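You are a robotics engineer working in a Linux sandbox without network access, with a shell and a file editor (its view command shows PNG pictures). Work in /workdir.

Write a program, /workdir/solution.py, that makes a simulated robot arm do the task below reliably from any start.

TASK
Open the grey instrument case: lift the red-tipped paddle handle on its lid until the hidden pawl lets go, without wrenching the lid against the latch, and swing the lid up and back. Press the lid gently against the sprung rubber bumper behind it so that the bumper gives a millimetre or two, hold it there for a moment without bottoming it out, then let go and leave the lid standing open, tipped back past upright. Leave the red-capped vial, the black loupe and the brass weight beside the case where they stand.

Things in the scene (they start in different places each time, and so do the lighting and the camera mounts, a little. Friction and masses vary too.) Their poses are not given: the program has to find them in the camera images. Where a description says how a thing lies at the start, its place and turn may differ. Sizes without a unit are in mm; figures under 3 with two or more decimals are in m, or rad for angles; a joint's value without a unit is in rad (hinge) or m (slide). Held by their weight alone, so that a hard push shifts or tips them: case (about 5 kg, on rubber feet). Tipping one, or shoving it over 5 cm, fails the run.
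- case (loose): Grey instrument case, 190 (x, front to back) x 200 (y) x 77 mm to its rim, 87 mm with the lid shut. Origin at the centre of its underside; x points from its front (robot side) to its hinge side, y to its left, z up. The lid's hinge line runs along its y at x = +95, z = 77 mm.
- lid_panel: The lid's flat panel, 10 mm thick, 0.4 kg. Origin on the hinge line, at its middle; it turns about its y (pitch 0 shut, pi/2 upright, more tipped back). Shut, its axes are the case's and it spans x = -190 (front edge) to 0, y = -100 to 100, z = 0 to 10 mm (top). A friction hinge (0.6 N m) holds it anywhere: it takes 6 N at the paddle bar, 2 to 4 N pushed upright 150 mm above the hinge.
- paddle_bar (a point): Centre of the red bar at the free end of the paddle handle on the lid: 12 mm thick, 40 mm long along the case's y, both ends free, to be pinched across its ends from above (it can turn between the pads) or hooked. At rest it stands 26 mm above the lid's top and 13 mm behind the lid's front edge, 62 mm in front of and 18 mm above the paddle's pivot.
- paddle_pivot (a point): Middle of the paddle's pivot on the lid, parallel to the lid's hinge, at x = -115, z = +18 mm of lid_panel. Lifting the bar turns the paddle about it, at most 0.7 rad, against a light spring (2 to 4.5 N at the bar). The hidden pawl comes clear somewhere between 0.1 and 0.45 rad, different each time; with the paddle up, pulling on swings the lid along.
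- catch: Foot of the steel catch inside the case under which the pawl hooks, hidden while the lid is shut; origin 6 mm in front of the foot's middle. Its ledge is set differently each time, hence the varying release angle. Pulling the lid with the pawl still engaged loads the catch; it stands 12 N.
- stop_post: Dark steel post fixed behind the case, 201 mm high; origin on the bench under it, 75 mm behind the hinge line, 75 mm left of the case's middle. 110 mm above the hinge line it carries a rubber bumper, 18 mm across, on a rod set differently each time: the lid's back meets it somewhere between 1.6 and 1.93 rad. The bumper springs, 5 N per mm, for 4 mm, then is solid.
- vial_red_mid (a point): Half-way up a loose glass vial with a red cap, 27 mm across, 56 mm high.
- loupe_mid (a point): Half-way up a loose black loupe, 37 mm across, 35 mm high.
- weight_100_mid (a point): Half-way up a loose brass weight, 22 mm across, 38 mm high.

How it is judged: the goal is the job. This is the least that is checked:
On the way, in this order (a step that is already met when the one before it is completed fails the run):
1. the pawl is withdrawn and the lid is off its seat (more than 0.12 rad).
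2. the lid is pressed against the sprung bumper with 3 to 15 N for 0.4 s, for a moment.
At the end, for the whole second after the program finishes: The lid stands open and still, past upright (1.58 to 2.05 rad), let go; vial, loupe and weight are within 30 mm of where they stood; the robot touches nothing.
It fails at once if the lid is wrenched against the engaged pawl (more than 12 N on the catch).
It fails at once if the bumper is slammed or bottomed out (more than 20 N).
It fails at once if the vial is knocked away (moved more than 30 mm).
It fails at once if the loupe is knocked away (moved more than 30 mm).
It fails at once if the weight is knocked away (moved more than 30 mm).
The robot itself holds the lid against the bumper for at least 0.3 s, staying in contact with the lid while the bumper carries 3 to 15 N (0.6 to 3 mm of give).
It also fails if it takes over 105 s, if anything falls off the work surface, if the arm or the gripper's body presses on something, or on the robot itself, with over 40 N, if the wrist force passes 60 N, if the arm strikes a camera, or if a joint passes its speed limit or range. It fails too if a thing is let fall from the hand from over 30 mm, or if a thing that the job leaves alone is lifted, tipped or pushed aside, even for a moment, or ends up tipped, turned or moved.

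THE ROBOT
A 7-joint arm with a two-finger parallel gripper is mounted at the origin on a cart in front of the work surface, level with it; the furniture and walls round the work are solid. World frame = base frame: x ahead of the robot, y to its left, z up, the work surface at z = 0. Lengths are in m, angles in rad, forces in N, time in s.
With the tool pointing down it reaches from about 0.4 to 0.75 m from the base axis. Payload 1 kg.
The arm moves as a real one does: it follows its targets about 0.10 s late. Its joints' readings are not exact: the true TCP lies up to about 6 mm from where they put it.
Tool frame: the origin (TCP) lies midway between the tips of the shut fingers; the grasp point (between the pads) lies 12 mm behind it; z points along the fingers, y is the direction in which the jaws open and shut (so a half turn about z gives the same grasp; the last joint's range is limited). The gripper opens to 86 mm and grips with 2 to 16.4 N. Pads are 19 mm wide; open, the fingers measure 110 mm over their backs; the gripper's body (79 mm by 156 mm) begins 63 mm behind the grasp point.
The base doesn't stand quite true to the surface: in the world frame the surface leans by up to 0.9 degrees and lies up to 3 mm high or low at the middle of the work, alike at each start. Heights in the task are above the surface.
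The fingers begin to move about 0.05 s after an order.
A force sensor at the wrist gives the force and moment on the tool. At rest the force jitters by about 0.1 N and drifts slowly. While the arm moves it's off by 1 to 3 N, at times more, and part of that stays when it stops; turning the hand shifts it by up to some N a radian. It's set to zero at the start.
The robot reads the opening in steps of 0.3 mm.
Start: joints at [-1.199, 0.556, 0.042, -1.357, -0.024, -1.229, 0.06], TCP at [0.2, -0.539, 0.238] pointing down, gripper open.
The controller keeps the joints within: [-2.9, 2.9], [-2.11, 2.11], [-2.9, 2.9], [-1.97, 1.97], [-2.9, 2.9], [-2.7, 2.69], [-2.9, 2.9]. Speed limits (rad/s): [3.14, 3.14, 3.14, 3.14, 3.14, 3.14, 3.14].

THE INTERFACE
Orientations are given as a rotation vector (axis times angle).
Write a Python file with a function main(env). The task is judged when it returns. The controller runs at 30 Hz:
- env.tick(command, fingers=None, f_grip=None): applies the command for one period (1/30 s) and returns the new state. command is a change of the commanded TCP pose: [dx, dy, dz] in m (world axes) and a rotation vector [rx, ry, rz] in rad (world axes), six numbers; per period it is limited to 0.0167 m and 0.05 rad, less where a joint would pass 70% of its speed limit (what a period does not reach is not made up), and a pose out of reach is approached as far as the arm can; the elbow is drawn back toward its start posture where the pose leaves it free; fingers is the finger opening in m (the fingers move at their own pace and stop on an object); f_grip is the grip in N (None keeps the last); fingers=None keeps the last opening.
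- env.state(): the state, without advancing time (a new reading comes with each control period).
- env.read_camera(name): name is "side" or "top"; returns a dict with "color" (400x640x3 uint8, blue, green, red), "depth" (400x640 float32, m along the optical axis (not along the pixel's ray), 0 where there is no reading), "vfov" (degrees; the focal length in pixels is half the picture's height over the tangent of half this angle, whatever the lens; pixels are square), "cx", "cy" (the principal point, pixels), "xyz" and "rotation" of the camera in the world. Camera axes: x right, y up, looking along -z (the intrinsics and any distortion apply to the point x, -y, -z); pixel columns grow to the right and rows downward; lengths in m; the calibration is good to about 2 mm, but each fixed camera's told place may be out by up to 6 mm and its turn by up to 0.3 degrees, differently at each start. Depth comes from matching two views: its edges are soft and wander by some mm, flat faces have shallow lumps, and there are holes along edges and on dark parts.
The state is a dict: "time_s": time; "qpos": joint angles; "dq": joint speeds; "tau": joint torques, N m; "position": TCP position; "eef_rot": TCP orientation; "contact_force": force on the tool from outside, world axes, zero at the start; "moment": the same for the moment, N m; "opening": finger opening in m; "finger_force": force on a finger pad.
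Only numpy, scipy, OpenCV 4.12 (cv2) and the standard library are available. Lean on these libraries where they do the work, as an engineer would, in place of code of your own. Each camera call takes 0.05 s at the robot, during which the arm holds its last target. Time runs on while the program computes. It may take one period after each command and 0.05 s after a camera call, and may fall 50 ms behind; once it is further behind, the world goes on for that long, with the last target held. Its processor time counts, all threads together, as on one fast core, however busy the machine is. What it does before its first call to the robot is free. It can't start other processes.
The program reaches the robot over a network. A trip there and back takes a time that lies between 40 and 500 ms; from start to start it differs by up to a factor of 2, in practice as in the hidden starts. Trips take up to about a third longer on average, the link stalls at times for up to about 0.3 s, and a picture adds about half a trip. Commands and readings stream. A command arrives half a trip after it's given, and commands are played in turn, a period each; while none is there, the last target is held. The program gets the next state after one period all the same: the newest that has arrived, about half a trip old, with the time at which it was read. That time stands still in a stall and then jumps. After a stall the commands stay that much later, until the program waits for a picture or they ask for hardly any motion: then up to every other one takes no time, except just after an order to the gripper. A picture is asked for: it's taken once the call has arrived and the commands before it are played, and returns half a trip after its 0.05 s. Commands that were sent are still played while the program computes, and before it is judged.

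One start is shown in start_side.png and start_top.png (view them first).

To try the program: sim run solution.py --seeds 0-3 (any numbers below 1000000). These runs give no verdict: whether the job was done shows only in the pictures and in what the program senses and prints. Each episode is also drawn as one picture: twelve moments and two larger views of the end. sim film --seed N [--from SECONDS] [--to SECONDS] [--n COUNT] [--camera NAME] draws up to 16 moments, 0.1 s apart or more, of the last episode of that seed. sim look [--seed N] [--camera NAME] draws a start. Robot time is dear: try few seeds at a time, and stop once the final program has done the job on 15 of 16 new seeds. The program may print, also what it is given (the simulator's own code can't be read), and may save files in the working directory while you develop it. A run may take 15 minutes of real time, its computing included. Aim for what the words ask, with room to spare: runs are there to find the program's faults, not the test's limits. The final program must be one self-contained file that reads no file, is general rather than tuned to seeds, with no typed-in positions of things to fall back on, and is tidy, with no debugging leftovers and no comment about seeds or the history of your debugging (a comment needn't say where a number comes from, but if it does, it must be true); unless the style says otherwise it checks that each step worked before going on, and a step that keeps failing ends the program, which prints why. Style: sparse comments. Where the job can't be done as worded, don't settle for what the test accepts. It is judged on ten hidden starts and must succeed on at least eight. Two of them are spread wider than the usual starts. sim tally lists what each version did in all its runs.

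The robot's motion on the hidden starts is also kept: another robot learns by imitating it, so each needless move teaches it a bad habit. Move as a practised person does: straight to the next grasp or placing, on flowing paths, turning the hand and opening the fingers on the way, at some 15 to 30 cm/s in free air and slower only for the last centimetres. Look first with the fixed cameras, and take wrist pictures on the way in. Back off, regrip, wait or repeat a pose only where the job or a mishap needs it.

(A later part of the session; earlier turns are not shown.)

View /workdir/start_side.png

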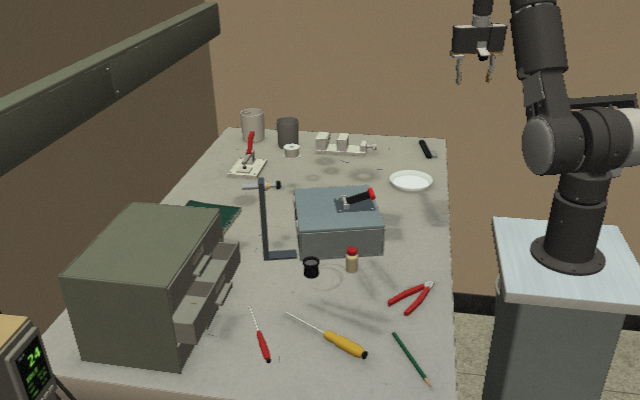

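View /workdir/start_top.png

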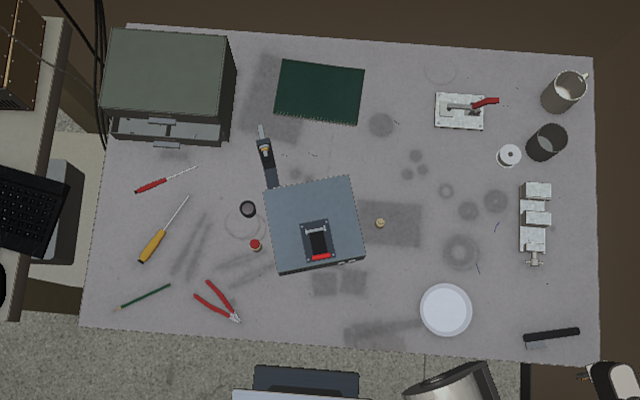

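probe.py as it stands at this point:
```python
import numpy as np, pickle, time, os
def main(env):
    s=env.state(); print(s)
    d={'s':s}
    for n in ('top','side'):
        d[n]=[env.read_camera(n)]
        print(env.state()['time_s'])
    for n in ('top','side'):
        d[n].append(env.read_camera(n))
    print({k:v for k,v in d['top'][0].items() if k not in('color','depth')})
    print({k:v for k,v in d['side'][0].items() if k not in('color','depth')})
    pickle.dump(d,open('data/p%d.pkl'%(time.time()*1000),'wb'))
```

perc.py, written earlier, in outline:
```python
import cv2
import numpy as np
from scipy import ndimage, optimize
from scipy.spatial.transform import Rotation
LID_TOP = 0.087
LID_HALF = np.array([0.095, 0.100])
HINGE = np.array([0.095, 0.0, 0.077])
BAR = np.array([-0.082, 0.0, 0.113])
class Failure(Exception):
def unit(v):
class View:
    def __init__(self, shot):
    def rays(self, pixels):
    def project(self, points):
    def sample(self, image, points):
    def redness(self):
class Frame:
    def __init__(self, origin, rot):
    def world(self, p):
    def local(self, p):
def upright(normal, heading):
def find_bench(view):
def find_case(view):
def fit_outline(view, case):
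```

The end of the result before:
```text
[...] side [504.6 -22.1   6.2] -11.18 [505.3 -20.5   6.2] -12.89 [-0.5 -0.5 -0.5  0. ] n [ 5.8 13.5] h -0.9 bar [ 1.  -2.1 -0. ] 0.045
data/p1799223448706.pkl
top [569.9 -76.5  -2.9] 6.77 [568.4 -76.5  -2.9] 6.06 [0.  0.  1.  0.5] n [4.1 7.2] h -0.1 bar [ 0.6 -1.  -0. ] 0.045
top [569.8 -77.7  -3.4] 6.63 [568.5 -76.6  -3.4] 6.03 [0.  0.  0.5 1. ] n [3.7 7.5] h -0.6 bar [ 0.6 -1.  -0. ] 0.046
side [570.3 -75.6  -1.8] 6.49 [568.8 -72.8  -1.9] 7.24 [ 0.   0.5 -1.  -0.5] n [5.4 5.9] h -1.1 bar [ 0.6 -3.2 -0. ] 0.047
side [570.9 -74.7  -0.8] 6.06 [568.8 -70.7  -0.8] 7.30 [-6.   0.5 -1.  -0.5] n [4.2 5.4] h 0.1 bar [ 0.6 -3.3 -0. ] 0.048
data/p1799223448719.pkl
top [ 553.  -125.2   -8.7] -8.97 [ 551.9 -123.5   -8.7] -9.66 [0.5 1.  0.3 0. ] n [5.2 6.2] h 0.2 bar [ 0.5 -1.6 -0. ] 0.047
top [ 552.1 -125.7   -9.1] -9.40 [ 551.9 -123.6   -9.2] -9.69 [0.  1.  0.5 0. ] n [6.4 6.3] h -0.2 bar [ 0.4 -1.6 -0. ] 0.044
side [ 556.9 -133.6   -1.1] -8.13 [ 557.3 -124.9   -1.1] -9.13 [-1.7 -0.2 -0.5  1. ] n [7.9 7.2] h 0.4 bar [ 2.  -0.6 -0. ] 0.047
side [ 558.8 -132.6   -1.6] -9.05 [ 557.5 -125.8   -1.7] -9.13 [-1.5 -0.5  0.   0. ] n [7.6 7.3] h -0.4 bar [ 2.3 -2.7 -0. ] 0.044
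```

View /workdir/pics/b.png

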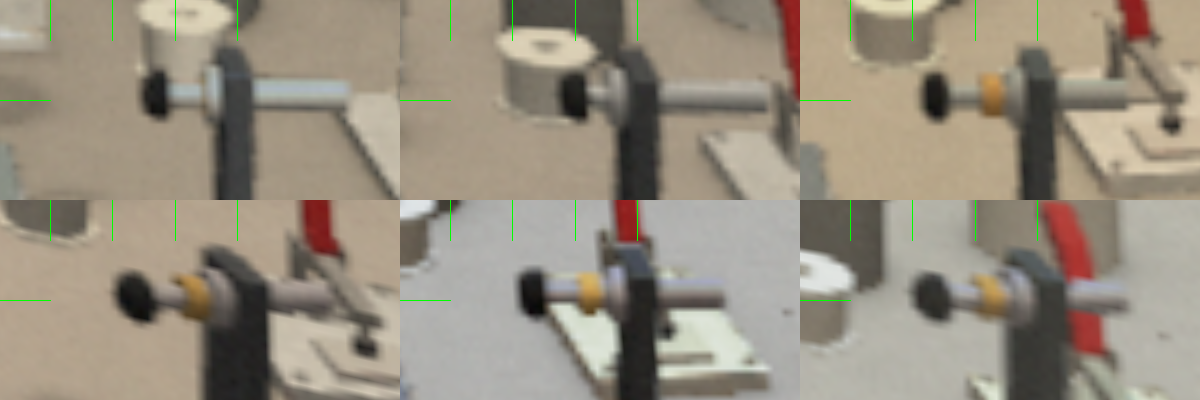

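```bash
cd /workdir; cat > tail2.py <<'E'

import pickle,time
DT=1/30
DOWN=np.diag([1.,-1,-1])
def main(env):
    log=[];D={}
    D['top']=env.read_camera('top');D['side']=env.read_camera('side')
    cs=[]
    for n in('top','side'):
        v=View(D[n]);cs.append(fit_outline(v,find_case(v))[0])
    case=Frame((cs[0].origin+cs[1].origin)/2,cs[0].rot)
    s=env.state();P=[s['position'].copy(),Rotation.from_rotvec(s['eef_rot'])]
    def tick(p,r,f=None):
        s=env.tick(np.r_[p-P[0],(r*P[1].inv()).as_rotvec()],f);P[:]=p,r
        log.append(dict(s,cp=p,cr=r.as_rotvec()))
    def move(p,r,T,f=None,bow=np.zeros(3)):
        p0,r0=P;w=(r*r0.inv()).as_rotvec();n=int(T*30)
        for i in range(1,n+1):
            u=i/n;u=u**3*(10-15*u+6*u*u)
            tick(p0+(p-p0)*u+bow*4*u*(1-u),Rotation.from_rotvec(w*u)*r0,f)
    def hand(t): return Rotation.from_matrix(case.rot@Rotation.from_euler('y',-t).as_matrix()@DOWN)
    move(case.world(BAR+[0,0,.03]),hand(0),3.0,.066,np.array([.05,-.02,.03]))
    for _ in range(12):tick(*P)
    D['hs']=env.read_camera('side');D['ht']=env.read_camera('top');D['hstate']=env.state()
    move(case.world(HINGE+[-.03,0,.18]),hand(.35),1.5,.04)
    for _ in range(12):tick(*P)
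    move(case.world(HINGE+[-.10,0.03,.15]),hand(.75),1.3,.0)
    for _ in range(12):tick(*P)
    D['hs2']=env.read_camera('side')
    move(case.world(HINGE+[-.03,0.03,.15]),hand(.75),1.0)
    for _ in range(40):tick(P[0]+[.0002,0,0],P[1])
    for _ in range(15):tick(*P)
    D['log']=log;D['case']=(case.origin,case.rot)
    pickle.dump(D,open('data/h%d.pkl'%(time.time()*1000),'wb'))
E
cat perc.py tail2.py > probe2.py; sim run probe2.py --seeds 6-9; ls pics data
```

```text
seed 6: stopped at 0.53 s: the program stopped with an error, or used up its computing time (0.53 s)
  peaks (forces smoothed over 0.04 s; joint_speed as a share of its limit): {'wrist_N': 0.21, 'joint_speed': 0.0}
  printed:
    Traceback (most recent call last):
      File "/workdir/probe2.py", line 145, in main
        v=View(D[n]);cs.append(fit_outline(v,find_case(v))[0])
                                             ~~~~~~~~~^^^
      File "/workdir/probe2.py", line 100, in find_case
        raise Failure("no shut case with a red bar is in view")
    program.Failure: no shut case with a red bar is in view
seed 7: ran (13.37 s)
  peaks (forces smoothed over 0.04 s; joint_speed as a share of its limit): {'wrist_N': 1.35, 'joint_speed': 0.69}
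seed 8: stopped at 0.47 s: the program stopped with an error, or used up its computing time (0.47 s)
  peaks (forces smoothed over 0.04 s; joint_speed as a share of its limit): {'wrist_N': 0.21, 'joint_speed': 0.0}
  printed:
    Traceback (most recent call last):
      File "/workdir/probe2.py", line 145, in main
        v=View(D[n]);cs.append(fit_outline(v,find_case(v))[0])
                                             ~~~~~~~~~^^^
      File "/workdir/probe2.py", line 100, in find_case
        raise Failure("no shut case with a red bar is in view")
    program.Failure: no shut case with a red bar is in view
seed 9: ran (12.62 s, 0.05 s of it while the program computed)
  peaks (forces smoothed over 0.04 s; joint_speed as a share of its limit): {'wrist_N': 1.41, 'joint_speed': 0.55}
seed 7 drawn, picture: /workdir/pics/film_10_7.png
seed 9 drawn, picture: /workdir/pics/film_10_9.png
4 run
data:
h1799223587707.pkl
h1799223587728.pkl
p1799223444456.pkl
p1799223444613.pkl
p1799223444686.pkl
p1799223444783.pkl
p1799223448706.pkl
p1799223448719.pkl

pics:
b.png
film_10_7.png
film_10_9.png
side.png
top.png
```

```bash
cd /workdir; sim run probe.py --seeds 6,8 >/dev/null || echo fail; ls data; cat > t2.py <<'E'
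from perc import *
import pickle,glob
ims=[]
for f in sorted(glob.glob('data/p*.pkl'))[-2:]:
    d=pickle.load(open(f,'rb'));r=[]
    for n in('top','side'):
        v=View(d[n][0])
        try: find_case(v)
        except Failure as e: print(f,n,e)
        p=find_bench(v).local(v.points);im=d[n][0]['color'].copy()
        im[v.valid&(abs(p[...,2]-LID_TOP)<.01),1]=200;r.append(im)
    ims.append(np.hstack(r))
cv2.imwrite('pics/b.png',np.vstack(ims))
E
python3 t2.py
```

View /workdir/pics/b.png

View /workdir/pics/film_10_7.png

```text
h1799223587707.pkl
h1799223587728.pkl
p1799223444456.pkl
p1799223444613.pkl
p1799223444686.pkl
p1799223444783.pkl
p1799223448706.pkl
p1799223448719.pkl
p1799223601621.pkl
p1799223601807.pkl
data/p1799223601621.pkl side no shut case with a red bar is in view
data/p1799223601807.pkl side no shut case with a red bar is in view
```

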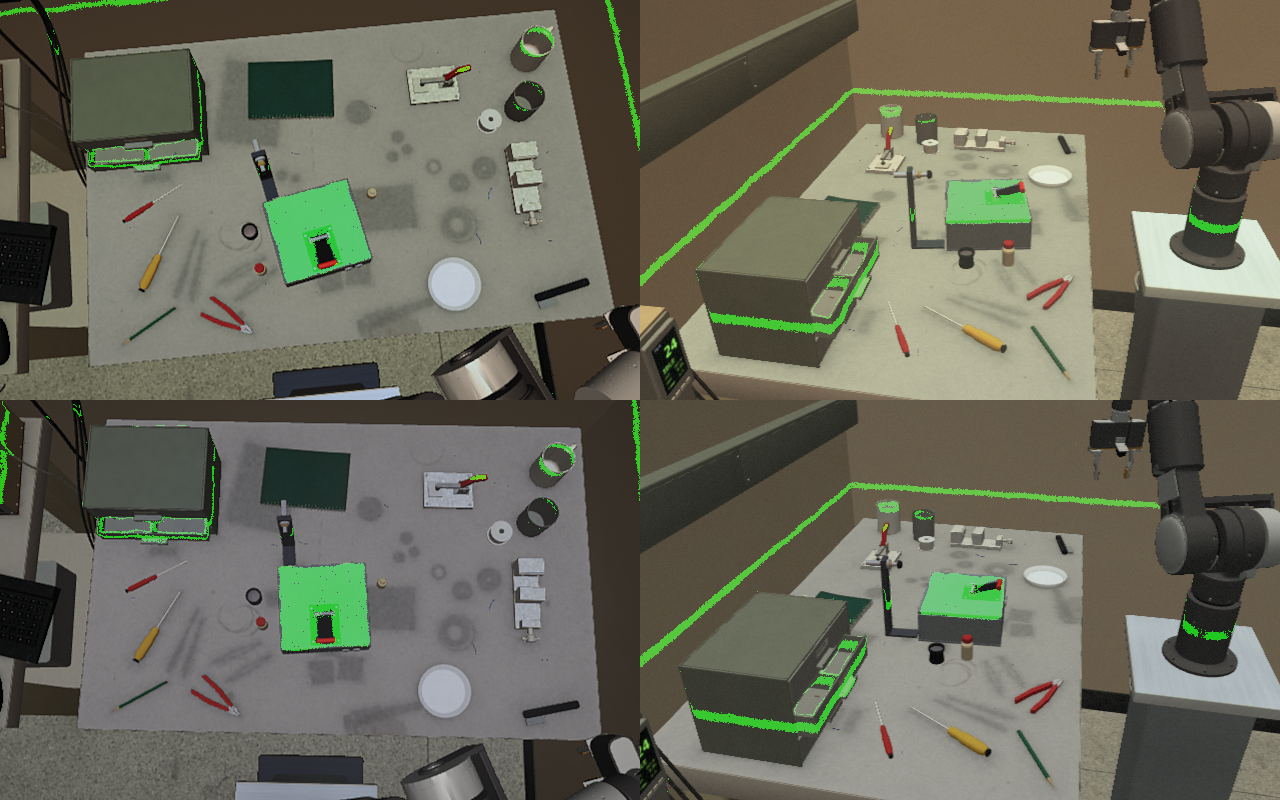

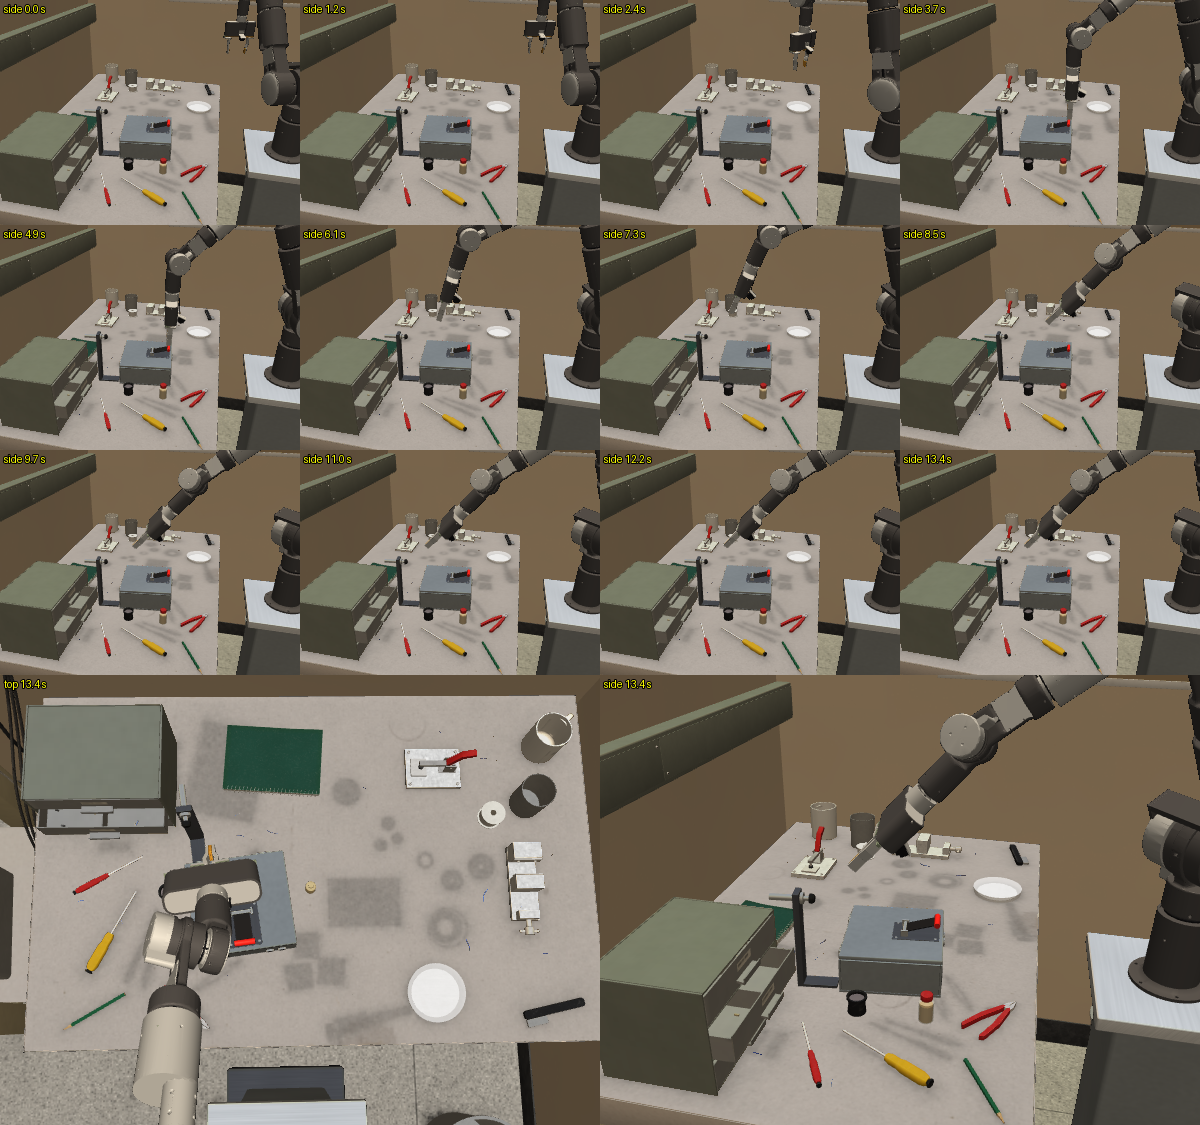

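```bash
cd /workdir; cat > t3.py <<'E'
from perc import *
import pickle,glob
np.set_printoptions(precision=1,suppress=True,linewidth=220)
ims=[]
for f in sorted(glob.glob('data/h*.pkl')):
    d=pickle.load(open(f,'rb'));print(f)
    for i,s in enumerate(d['log']):
        if i%6==0: print(i,'%.3f'%s['time_s'],s['cp']*1e3,(s['position']-s['cp'])*1e3,(Rotation.from_rotvec(s['eef_rot'])*Rotation.from_rotvec(s['cr']).inv()).as_rotvec()*1e3,s['contact_force'],np.round(s['qpos']*100).astype(int),'%.1f'%(s['opening']*1e3))
    r=[]
    for n in('hs','ht','hs2'):
        v=View(d[n]);tcp=d['hstate']['position'] if n!='hs2' else d['log'][209]['position']
        u,w=v.project(tcp).astype(int);sl=np.s_[w-70:w+35,u-45:u+45]
        dd=v.depth[sl];z=cv2.applyColorMap(np.clip((dd-np.linalg.norm(tcp-v.origin)+.15)/.3*255,0,255).astype('u1'),cv2.COLORMAP_TURBO);z[dd==0]=0
        im=cv2.resize(d[n]['color'][sl],None,fx=5,fy=5,interpolation=cv2.INTER_CUBIC)
        q=((v.project(tcp)-[u-45,w-70])*5+2).astype(int);cv2.circle(im,tuple(q),2,(0,255,0),-1)
        r.append(im)
        if n=='hs': r.append(cv2.resize(z,None,fx=5,fy=5,interpolation=0))
    ims.append(np.hstack(r))
cv2.imwrite('pics/b.png',np.vstack(ims))
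E
python3 t3.py
```

View /workdir/pics/b.png

```text
data/h1799223587707.pkl
0 0.675 [ 199.4 -535.5  235.5] [-0. -0. -0.] [-0.   0.  -0.1] [0.  0.1 0. ] [-120   56    4 -137   -2 -123    6] 85.7
6 0.875 [ 201.3 -533.2  235.6] [-1.9 -2.2 -0.1] [ 0.1  0.  -5.7] [0.1 0.2 0. ] [-120   56    4 -137   -2 -123    6] 85.7
12 1.075 [ 210.3 -522.6  236. ] [-10.9 -12.9  -0.5] [  0.2  -0.1 -32.4] [-0.  -0.  -0.3] [-120   56    4 -137   -2 -123    6] 68.0
18 1.275 [ 229.2 -499.2  236.7] [-25.5 -34.8   2.3] [ -7.6  -3.6 -81.1] [ 0.3 -0.1  0.3] [-119   55    4 -137   -2 -122    6] 66.0
24 1.475 [ 257.8 -461.6  236.8] [-42.4 -56.9   2.7] [  -7.8   -1.1 -134.3] [-0.3  0.3  0.1] [-116   53    4 -141   -2 -121    5] 66.0
30 1.675 [ 293.4 -409.7  235.2] [-53.  -79.2   5. ] [  -7.2   -3.3 -183.1] [-1.6 -1.9  0.5] [-110   49    5 -147   -3 -119    5] 66.0
36 1.875 [ 331.6 -345.6  230.5] [ -59.5 -100.     9.6] [  -7.1   -4.8 -226.9] [-0.6 -0.8 -1.2] [-102   44    7 -155   -3 -115    4] 66.0
42 2.075 [ 368.2 -272.5  222.1] [ -58.7 -116.1   15.9] [  -6.8   -7.1 -255.3] [ 1.6 -0.9 -0. ] [ -91   38    9 -164   -4 -112    4] 66.0
48 2.275 [ 399.6 -195.3  209.7] [ -51.8 -125.2   22.6] [  -6.1   -9.4 -265.2] [-1.1  0.8  0.7] [ -78   33   12 -173   -5 -107    5] 66.0
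54 2.475 [ 423.7 -119.4  194.5] [ -41.  -125.9   28.1] [  -5.   -11.5 -258.5] [0.6 0.4 0.9] [ -64   30   16 -181   -6 -102    7] 66.0
60 2.675 [440.3 -50.5 178.2] [ -29.  -117.5   30.9] [  -3.6  -12.9 -233.7] [-0.9 -0.1  1.2] [ -48   29   20 -187   -8  -98   11] 66.0
66 2.875 [450.4   6.1 163.2] [ -17.1 -100.6   33.9] [  -4.1  -22.4 -193.1] [ 0.   0.2 -0.4] [ -33   29   22 -191   -9  -93   14] 66.0
72 3.067 [455.9  47.  151.6] [ -9.5 -79.2  30.2] [  -2.   -22.1 -147.5] [ 1.  -0.  -0.4] [ -19   32   23 -192  -11  -89   17] 66.0
78 3.275 [458.4  71.  144.4] [ -4.3 -49.9  22.3] [ -0.9 -20.2 -88. ] [ 0.6 -0.7 -0.3] [  -7   36   23 -192  -12  -86   20] 66.0
84 3.467 [459.3  80.3 141.5] [ -4.7 -26.4  13.7] [ -1.6 -13.  -39.8] [-1.1  0.1 -0.3] [   0   38   24 -192  -13  -84   21] 66.0
90 3.675 [459.4  81.4 141.2] [-1.1 -6.4  6.8] [  0.5 -12.   -2.9] [-0.3  0.6 -0.3] [   5   41   23 -191  -14  -83   22] 66.0
96 3.875 [459.4  81.4 141.2] [ 0.3 -4.2  3.7] [ -2.6 -10.1   1.1] [-0.3  0.2 -0.1] [   7   42   21 -190  -13  -83   21] 66.0
102 4.833 [459.4  81.4 141.2] [ 0.5 -3.7  3. ] [-0.8 -9.1 -0.2] [-0.3  0.2  0. ] [  11   43   16 -189  -10  -83   19] 66.0
108 5.033 [463.7  82.1 144.5] [-3.8 -4.3 -0.4] [-2.1  1.1 -0.3] [-0.3  0.1 -0. ] [  11   43   16 -189  -10  -83   19] 66.0
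114 5.233 [481.1  84.5 158.1] [-20.4  -6.8 -13.3] [-7.5 40.6 -1. ] [-0.3  0.2 -0.1] [  12   43   15 -188  -10  -83   18] 44.5
120 5.433 [511.4  88.9 181.7] [-42.1  -9.7 -31.4] [-14.9  94.6  -1.2] [-0.6  0.3 -0.4] [  13   43   13 -186   -9  -83   17] 40.1
126 5.633 [547.4  94.  209.7] [-55.6 -11.7 -42.5] [-19.6 128.5  -1.9] [-0.5  0.1 -1. ] [  14   42   12 -182   -9  -83   17] 40.1
132 5.833 [579.3  98.6 234.5] [-53.5 -10.4 -39.5] [-14.9 121.   -4. ] [-1.4 -1.   0.7] [  15   41   11 -176   -9  -82   16] 40.1
138 6.033 [599.1 101.5 249.9] [-38.4  -8.2 -27.6] [-9.5 85.1 -3.8] [-0.2  0.3 -0. ] [  15   40   10 -169  -10  -80   16] 40.1
144 6.233 [605.1 102.3 254.6] [-16.5  -5.7  -9.9] [-4.3 31.6 -2.2] [-0.9  1.1  0.6] [  16   40    9 -164  -10  -79   16] 40.1
150 6.433 [605.3 102.3 254.7] [-2.5 -4.   2.8] [-0.7 -4.7 -1.2] [0.3 0.5 0.4] [  16   40    8 -162  -10  -78   16] 40.1
156 6.633 [605.3 102.3 254.7] [ 0.5 -4.4  5.8] [ -2.9 -13.3   0.4] [0.1 0.2 0.8] [  17   40    7 -161  -10  -78   15] 40.1
162 6.833 [604.6 102.5 254.5] [ 1.  -4.1  3.9] [-2.1 -6.1 -0.3] [-0.2  0.1 -0.2] [  18   41    6 -161  -10  -78   15] 40.1
168 7.033 [597.1 104.5 251.4] [ 8.5 -6.   6.4] [-7.  34.6 -1.1] [-0.6  0.3  0.2] [  18   41    5 -160   -9  -78   14] 35.0
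174 7.233 [580.6 109.  244.7] [26.3 -9.1 11.7] [-16.5 104.4  -1. ] [-0.   0.1  1.1] [  20   41    4 -162   -9  -74   14] 3.4
180 7.433 [559.8 114.7 236.1] [ 34.8 -11.3  13.8] [-22.3 160.4  -2.3] [-0.3 -0.5  0.1] [  24   38    0 -172   -8  -62   16] 0.3
186 7.633 [542.1 119.5 228.9] [ 33.2 -10.9  14.1] [-21.6 154.4  -3.6] [ 0.5  0.9 -0.4] [  34   34   -9 -187  -11  -41   21] 0.3
192 7.833 [533.  122.  225.2] [21.4 -6.4 13.4] [-10.3  99.6   4.6] [-0.   0.5 -0.5] [  57   36  -33 -195    9  -22    6] 0.3
198 8.033 [531.8 122.3 224.7] [12.1 -2.4  9.3] [-2.8 46.3  7.6] [-0.5 -0.2 -0. ] [  71   40  -50 -196   52  -15  -32] 0.3
204 8.233 [531.8 122.3 224.7] [ 7.5 -1.7  7.7] [ 1.6 17.4  4.2] [-0.2  0.  -0.3] [  75   41  -56 -196   79  -14  -58] 0.3
210 8.817 [531.8 122.3 224.7] [ 5.1 -4.1  4.6] [-1.9 19.2  0.6] [-0.3  0.1 -0. ] [  75   42  -56 -197   83  -13  -62] 0.3
216 9.017 [537.8 123.1 224.7] [-1.1 -5.1  4.5] [-2.1 19.5  0.3] [-0.4  0.3 -0.1] [  75   42  -56 -197   83  -13  -62] 0.3
222 9.217 [557.9 125.9 224.6] [-21.2  -7.9   3.8] [-3.1 20.6  0.2] [-0.2  0.2 -0.2] [  75   42  -56 -197   83  -13  -62] 0.3
228 9.417 [583.  129.3 224.5] [-34.4 -13.3   4.2] [-5.2 19.7 -5.4] [-0.9 -0.1 -0.2] [  73   44  -56 -194   83  -15  -62] 0.3
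234 9.617 [598.7 131.5 224.5] [-25.6 -10.    3.9] [-2.8 19.8 -3.4] [-0.7  1.1  0.3] [  70   48  -55 -187   82  -17  -61] 0.3
240 9.817 [601.3 131.8 224.5] [-5.7 -7.3  3.2] [-3.6 20.6 -3.2] [-0.1 -0.3 -0.3] [  67   52  -54 -181   82  -20  -60] 0.3
246 10.017 [602.5 131.8 224.5] [ 2.7 -5.2  3.7] [-2.9 20.3 -1.5] [-0.2  0.7 -0.2] [  66   53  -54 -179   81  -21  -58] 0.3
252 10.217 [603.7 131.8 224.5] [ 2.6 -4.7  3.7] [-2.3 21.1 -0.5] [-0.7  0.4 -0.4] [  66   53  -53 -179   80  -21  -58] 0.3
258 10.417 [604.9 131.8 224.5] [ 2.6 -4.4  3.8] [-2.  21.5  0.1] [-0.5  0.2  0.1] [  65   53  -53 -178   79  -21  -57] 0.3
264 10.608 [606.1 131.8 224.5] [ 2.5 -4.4  3.8] [-1.9 21.7  0.2] [-0.4  0.2  0.1] [  65   53  -52 -178   78  -21  -56] 0.3
270 10.817 [607.3 131.8 224.5] [ 2.9 -4.6  4. ] [-2.2 20.7 -0.2] [-0.6  0.3 -0.1] [  65   53  -52 -178   77  -21  -55] 0.3
276 11.017 [608.5 131.8 224.5] [ 2.9 -4.6  4. ] [-2.3 20.4 -0.4] [-0.2  0.5 -0.2] [  64   53  -51 -178   76  -21  -54] 0.3
282 11.217 [609.1 131.8 224.5] [ 3.6 -4.7  4. ] [-2.4 20.3 -0.4] [-0.6  0.1 -0.1] [  64   53  -50 -178   75  -21  -53] 0.3
288 11.367 [609.1 131.8 224.5] [ 4.5 -4.7  4. ] [-2.5 20.3 -0.4] [-0.4  0.3 -0.3] [  63   53  -50 -178   74  -21  -53] 0.3
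294 11.367 [609.1 131.8 224.5] [ 4.5 -4.7  4. ] [-2.5 20.3 -0.4] [-0.4  0.3 -0.3] [  63   53  -50 -178   74  -21  -53] 0.3
data/h1799223587728.pkl
0 0.542 [ 199.5 -535.4  235.5] [ 0.1  0.  -0. ] [ 0.  -0.1  0.1] [ 0.  -0.2  0.1] [-120   56    4 -137   -2 -123    6] 85.7
6 0.725 [ 201.4 -533.9  235.6] [-1.9 -1.5 -0.1] [ 0.  -0.  -7.7] [-0.2 -0.  -0.2] [-120   56    4 -137   -2 -123    6] 84.3
12 0.942 [ 210.3 -526.7  236.1] [-10.8  -8.7  -0.4] [  0.   -0.2 -44.5] [ 0.1  0.1 -0.1] [-120   56    4 -137   -2 -123    6] 66.3
18 1.142 [ 229.  -510.8  236.7] [-24.9 -24.2   2.7] [  -9.4   -1.9 -102.7] [ 0.1 -0.7  0. ] [-119   55    4 -137   -2 -123    5] 66.0
24 1.342 [ 257.4 -484.9  236.9] [-36.5 -36.9   2.9] [  -8.3   -3.1 -162.5] [ 0.7 -0.  -0.1] [-116   53    6 -139   -3 -122    2] 66.0
30 1.542 [ 292.6 -448.9  235.4] [-46.3 -50.6   4.9] [  -7.7   -4.2 -222.1] [ 0.3 -0.1 -0.2] [-112   51    8 -143   -4 -120   -2] 66.0
36 1.733 [ 330.4 -403.8  230.9] [-52.3 -64.8   8.8] [  -6.8   -5.9 -279. ] [-0.1 -1.1 -0.3] [-106   48   10 -148   -5 -118   -8] 66.0
42 1.942 [ 366.6 -351.9  222.6] [-49.6 -73.5  14.2] [  -6.    -8.  -305.1] [-0.5 -0.7 -0.8] [ -98   44   14 -155   -7 -115  -15] 66.0
48 2.133 [ 397.5 -296.2  210.4] [-44.6 -81.8  20.3] [  -4.6   -9.9 -326.8] [0.3 1.6 0.3] [ -90   41   18 -161   -8 -112  -24] 66.0
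54 2.342 [ 421.1 -240.8  195.3] [-33.5 -80.3  24.6] [  -3.   -11.4 -307.3] [ 0.7 -0.2 -0. ] [ -80   39   22 -168  -10 -107  -33] 66.0
60 2.542 [ 437.3 -190.1  179.1] [-23.1 -75.1  26.8] [  -1.3  -12.2 -275.9] [0.6 0.2 0.5] [ -71   38   25 -175  -11 -102  -41] 66.0
66 2.742 [ 447.2 -148.   164.2] [-14.  -64.1  25.8] [   0.3  -12.4 -226.7] [ 0.4 -0.1  0.7] [ -61   37   28 -181  -13  -97  -49] 66.0
72 2.942 [ 452.4 -117.5  152.6] [ -6.7 -48.9  24.2] [  -0.6  -16.6 -165.5] [ 1.6  1.1 -0. ] [ -53   37   30 -186  -14  -92  -54] 66.0
78 3.142 [454.8 -99.5 145.5] [ -1.2 -30.3  20. ] [  0.2 -20.  -97.5] [-0.7  0.3  0.2] [ -45   38   30 -189  -15  -88  -59] 66.0
84 3.333 [455.6 -92.5 142.7] [  2.1 -13.7  14. ] [  1.3 -20.4 -38.8] [0.4 0.2 1. ] [ -39   39   29 -191  -15  -85  -62] 66.0
90 3.542 [455.7 -91.6 142.3] [ 1.1 -5.9  6.1] [  1.  -12.1  -5.4] [-0.4 -0.2 -0.2] [ -35   41   26 -191  -14  -83  -65] 66.0
96 3.742 [455.7 -91.6 142.3] [-1.6 -3.6  2.4] [ 3.  -5.   0.9] [-0.5  0.  -0.3] [ -33   41   23 -191  -13  -83  -66] 66.0
102 4.500 [455.7 -91.6 142.4] [ 0.3 -3.7  2.9] [ 3.4 -8.3 -0.3] [-0.3  0.4 -0.1] [ -29   42   18 -189  -11  -83  -69] 66.0
108 4.708 [459.2 -89.  145.7] [-3.1 -6.4 -0.3] [-2.6 -0.4 -0.4] [-0.1  0.4 -0.1] [ -29   42   18 -189  -11  -83  -69] 62.9
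114 4.908 [473.3 -78.5 159.1] [-14.6 -15.1 -11.9] [-22.7  27.4  -0.9] [0.  0.8 0.3] [ -28   42   17 -188   -9  -83  -70] 40.8
120 5.108 [498.  -60.1 182.6] [-28.8 -24.6 -26.9] [-43.1  65.1  -2.4] [-0.5  0.5 -0. ] [ -27   42   17 -186   -5  -84  -72] 40.1
126 5.300 [527.2 -38.3 210.4] [-35.6 -32.3 -31.4] [-59.1  77.7  -6.4] [ 0.8  0.  -1.5] [ -27   39   18 -181    0  -86  -74] 40.1
132 5.508 [553.1 -18.9 235.1] [-31.6 -29.4 -27.4] [-52.5  67.9  -5.9] [-1.1  1.   0.8] [ -27   37   20 -175    7  -87  -76] 40.1
138 5.708 [569.2  -6.9 250.4] [-20.6 -20.8 -17. ] [-33.4  41.9  -4.5] [ 0.2 -2.   0.1] [ -26   36   21 -170   13  -88  -78] 40.1
144 5.908 [574.1  -3.3 255.1] [-7.2 -9.7 -4.2] [-9.7  9.9 -1.9] [-0.4  0.5  0.2] [ -26   35   22 -166   17  -88  -79] 40.1
150 6.100 [574.2  -3.2 255.2] [-0.2 -1.9  2.3] [ 3.8 -6.3  3.3] [ 0.   0.3 -0.3] [ -25   35   22 -164   18  -89  -79] 40.1
156 6.308 [574.2  -3.2 255.2] [ 0.3 -2.8  4.1] [ 3.6 -9.7  0.9] [-0.3  0.2  0. ] [ -24   35   21 -164   19  -89  -80] 40.1
162 6.500 [573.6  -3.4 254.9] [ 1.1 -3.1  5.6] [ 0.9 -9.  -0.1] [ 0.1  0.6 -0.1] [ -23   35   19 -164   20  -89  -80] 40.1
168 6.708 [566.   -5.2 251.9] [ 8.1 -1.2  7.7] [-20.8  24.3   0.4] [-0.2  0.5 -0.6] [ -23   36   18 -164   20  -89  -81] 21.8
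174 6.908 [549.4  -9.2 245.3] [20.1  4.8  7.7] [-52.1  75.8   6.9] [-0.2  0.8 -0.8] [ -24   35   18 -167   26  -85  -87] 0.7
180 7.100 [528.3 -14.2 236.9] [27.2  4.6 11.4] [-75.1 102.8   5.1] [ 0.2  0.3 -0.8] [ -29   31   17 -176   38  -77 -102] 0.3
186 7.308 [510.4 -18.5 229.8] [22.9  1.2 10.6] [-65.8  88.    2.3] [-1.  -1.  -0.2] [ -39   27   18 -189   62  -69 -129] 0.3
192 7.508 [501.3 -20.7 226.1] [14.4 -3.6 10.7] [-40.8  38.5  -3. ] [-1.2 -1.4  0.3] [ -38   27    3 -195   90  -71 -163] 0.3
198 7.708 [500.  -21.  225.6] [ 5.1 -6.4  6.2] [-11.7  -1.7  -4.8] [-0.3  0.4  0. ] [ -27   32  -18 -196  109  -78 -184] 0.3
204 7.908 [500.  -21.  225.6] [ 2.7 -5.7  5.1] [ -2.3 -13.   -2.5] [-0.4  0.2 -0.3] [ -24   33  -23 -196  113  -81 -189] 0.3
210 8.375 [500.  -21.  225.6] [ 0.5 -4.   3.2] [ 3.4 -8.3 -1.8] [-0.4  0.1 -0.1] [ -24   34  -24 -196  114  -81 -190] 0.3
216 8.575 [504.9 -17.4 225.6] [-4.5 -7.4  3.1] [ 3.8 -7.9 -1.7] [-0.5  0.2 -0.1] [ -24   34  -24 -196  114  -81 -190] 0.3
222 8.775 [521.2  -5.3 225.4] [-20.1 -17.    1.7] [ 5.8 -3.4 -3.1] [-0.4  0.4  0.2] [ -23   34  -24 -196  114  -81 -189] 0.3
228 8.975 [541.6   9.8 225.2] [-25.  -22.    2.2] [ 5.  -4.5 -4.2] [-0.3  0.5 -0.8] [ -20   35  -22 -194  114  -78 -185] 0.3
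234 9.175 [554.3  19.2 225.1] [-16.1 -15.1   2.8] [ 5.9 -6.7 -1.9] [-0.2  0.9  0.3] [ -16   37  -20 -190  114  -75 -181] 0.3
240 9.375 [556.5  20.7 225.1] [-3.4 -5.4  2.9] [ 6.6 -7.6 -1.7] [-0.2  0.9 -0.4] [ -14   39  -19 -188  114  -73 -177] 0.3
246 9.575 [557.7  20.7 225.1] [-1.2 -3.8  2.9] [ 4.9 -7.4 -2.4] [-0.6  0.  -0.1] [ -13   39  -19 -187  113  -72 -176] 0.3
252 9.767 [558.9  20.7 225.1] [-1.2 -4.   3. ] [ 4.5 -7.7 -2.5] [-0.4  0.2  0.1] [ -13   39  -19 -187  113  -72 -176] 0.3
258 9.975 [560.1  20.7 225.1] [-1.1 -4.1  3. ] [ 4.2 -7.6 -2.4] [-0.4  0.2 -0.1] [ -13   39  -19 -186  113  -72 -175] 0.3
264 10.167 [561.3  20.7 225.1] [-1.1 -3.7  3. ] [ 4.2 -7.6 -1.7] [-0.6  0.3  0.1] [ -13   40  -19 -186  113  -72 -175] 0.3
270 10.375 [562.5  20.7 225.1] [-1.1 -3.6  3. ] [ 4.2 -7.6 -1.6] [-0.3  0.2 -0.1] [ -13   40  -18 -186  113  -72 -175] 0.3
276 10.575 [563.7  20.7 225.1] [-1.1 -3.7  3. ] [ 4.2 -7.6 -1.6] [-0.5  0.4 -0.2] [ -13   40  -18 -185  113  -72 -175] 0.3
282 10.767 [564.3  20.7 225.1] [-0.5 -3.7  3. ] [ 4.2 -7.6 -1.6] [-0.5  0.1  0.1] [ -13   40  -18 -185  113  -72 -175] 0.3
288 10.975 [564.3  20.7 225.1] [ 0.4 -3.8  3. ] [ 4.  -7.7 -1.8] [-0.5  0.2  0.1] [ -13   40  -18 -185  113  -72 -174] 0.3
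294 11.167 [564.3  20.7 225.1] [ 0.3 -3.8  2.9] [ 4.  -7.7 -1.9] [-0.5  0.3  0. ] [ -13   40  -18 -185  113  -72 -174] 0.3
```

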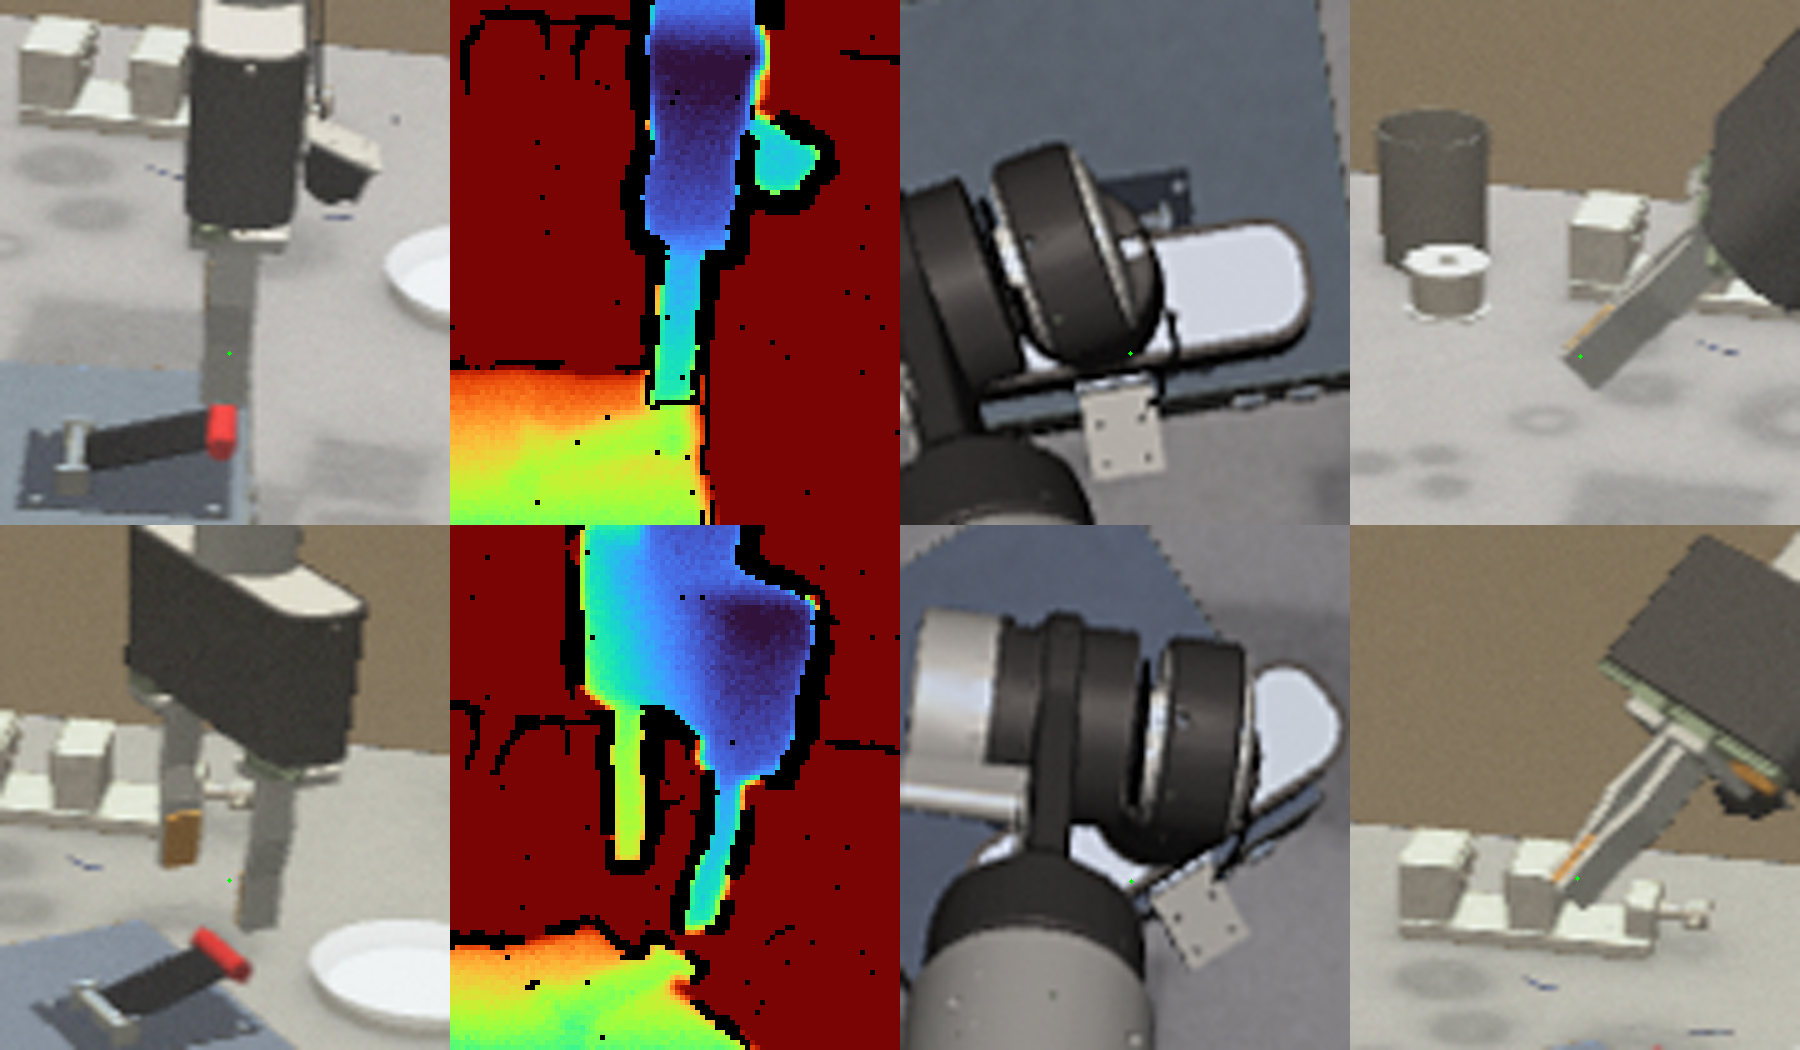

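```bash
cd /workdir; cat > kin.py <<'E'
import numpy as np,pickle,glob
from scipy.spatial.transform import Rotation as Ro
from scipy.optimize import least_squares
def fk(q,p,sg=(1,1,1,-1,1,-1,1)):
    q=np.atleast_2d(q);R=np.tile(np.eye(3),(len(q),1,1));x=np.zeros((len(q),3));O=[];A=[]
    for j in range(7):
        x=x+R@p[3*j:3*j+3];ax=np.eye(3)[2 if j%2==0 else 1]*sg[j];O.append(x);A.append(R@ax)
        R=R@Ro.from_rotvec(q[:,j:j+1]*ax).as_matrix()
    x=x+R@p[21:24];R=R@Ro.from_rotvec(p[24:27]).as_matrix()
    return x,R,np.stack(O,1),np.stack(A,1)
if __name__=='__main__':
    np.set_printoptions(precision=4,suppress=True,linewidth=200)
    L=[s for f in glob.glob('data/h*.pkl') for s in pickle.load(open(f,'rb'))['log'][::3]]
    q=np.array([s['qpos'] for s in L]);P=np.array([s['position'] for s in L]);R=Ro.from_rotvec([s['eef_rot'] for s in L])
    import itertools;best=None
    for a,b in itertools.product((1,-1),(1,-1)):
        sg=(1,1,a,-1,b,-1,1)
      
        for c in(1,-1):
            sg=(1,1,a,-1,b,-1,c);Rr=Ro.from_matrix(fk(q,np.zeros(27),sg)[1]).inv()*R
            print(sg,Rr.mean().as_rotvec(),(Rr*Rr.mean().inv()).magnitude().max())
            if best is None or (Rr*Rr.mean().inv()).magnitude().max()<best[0]:best=((Rr*Rr.mean().inv()).magnitude().max(),sg,Rr.mean().as_rotvec())
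    sg=best[1]
    r=least_squares(lambda p:np.r_[(fk(q,np.r_[p,best[2]],sg)[0]-P).ravel(),p*1e-4],np.zeros(24))
    print(r.x.reshape(-1,3),abs(r.fun).max());np.save('kin.npy',np.r_[r.x,best[2]])
E
python3 kin.py
cat > t4.py <<'E'
from perc import *
import pickle,glob
ims=[]
for f in sorted(glob.glob('data/h*.pkl')):
    d=pickle.load(open(f,'rb'));r=[]
    for n,s in(('hs',d['hstate']),('hs2',d['log'][210])):
        v=View(d[n]);T=Frame(s['position'],Rotation.from_rotvec(s['eef_rot']).as_matrix())
        p=T.local(v.points[v.valid]);c=v.color[v.valid];m=(abs(p[:,0])<.09)&(abs(p[:,1])<.1)&(p[:,2]>-.2)&(p[:,2]<.04)
        for a,b in((0,2),(1,2),(0,1)):
            im=np.full((480,400,3),(255,220,200),'u1')
            for k in range(-200,200,20):
                cv2.line(im,(200+2*k,0),(200+2*k,480),(220,180,160) if k else (0,0,255));cv2.line(im,(0,(400 if b==2 else 240)+2*k),(400,(400 if b==2 else 240)+2*k),(220,180,160) if k else (0,0,255))
            mm=m if b==2 else m&(p[:,2]<-.085)&(p[:,2]>-.135)
            for x,k in zip(p[mm],c[mm]): cv2.circle(im,(int(200+x[a]*2000),int((400 if b==2 else 240)+x[b]*2000)),1,k.tolist(),-1)
            r.append(im)
    ims+= [np.hstack(r[:3]),np.hstack(r[3:])]
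cv2.imwrite('pics/b.png',np.vstack(ims))
E
python3 t4.py
```

View /workdir/pics/b.png

```text
(1, 1, 1, -1, 1, -1, 1) [0.     0.     3.1416] 1.574858768872903e-15
(1, 1, 1, -1, 1, -1, -1) [ 0.     -0.      2.5999] 3.138083727127634
(1, 1, 1, -1, -1, -1, 1) [ 0.3033  0.0704 -2.7154] 1.8353545537233977
(1, 1, 1, -1, -1, -1, -1) [0.     0.2868 2.769 ] 1.8062184332623272
(1, 1, -1, -1, 1, -1, 1) [-0.0826 -0.2019  3.0683] 1.0418356643795395
(1, 1, -1, -1, 1, -1, -1) [-0.2432 -0.0663  2.4323] 2.8052984915915338
(1, 1, -1, -1, -1, -1, 1) [ 0.1901  0.1175 -2.9762] 2.2671238890670966
(1, 1, -1, -1, -1, -1, -1) [0.     0.1718 2.6355] 1.701066694206612
[[ 0.     -0.      0.1411]
 [ 0.      0.0471  0.1411]
 [-0.      0.0471  0.2266]
 [ 0.     -0.0363  0.2266]
 [-0.     -0.0363  0.1759]
 [ 0.     -0.0229  0.1759]
 [-0.     -0.023   0.1546]
 [-0.     -0.      0.1546]] 2.2656499890559263e-05
```

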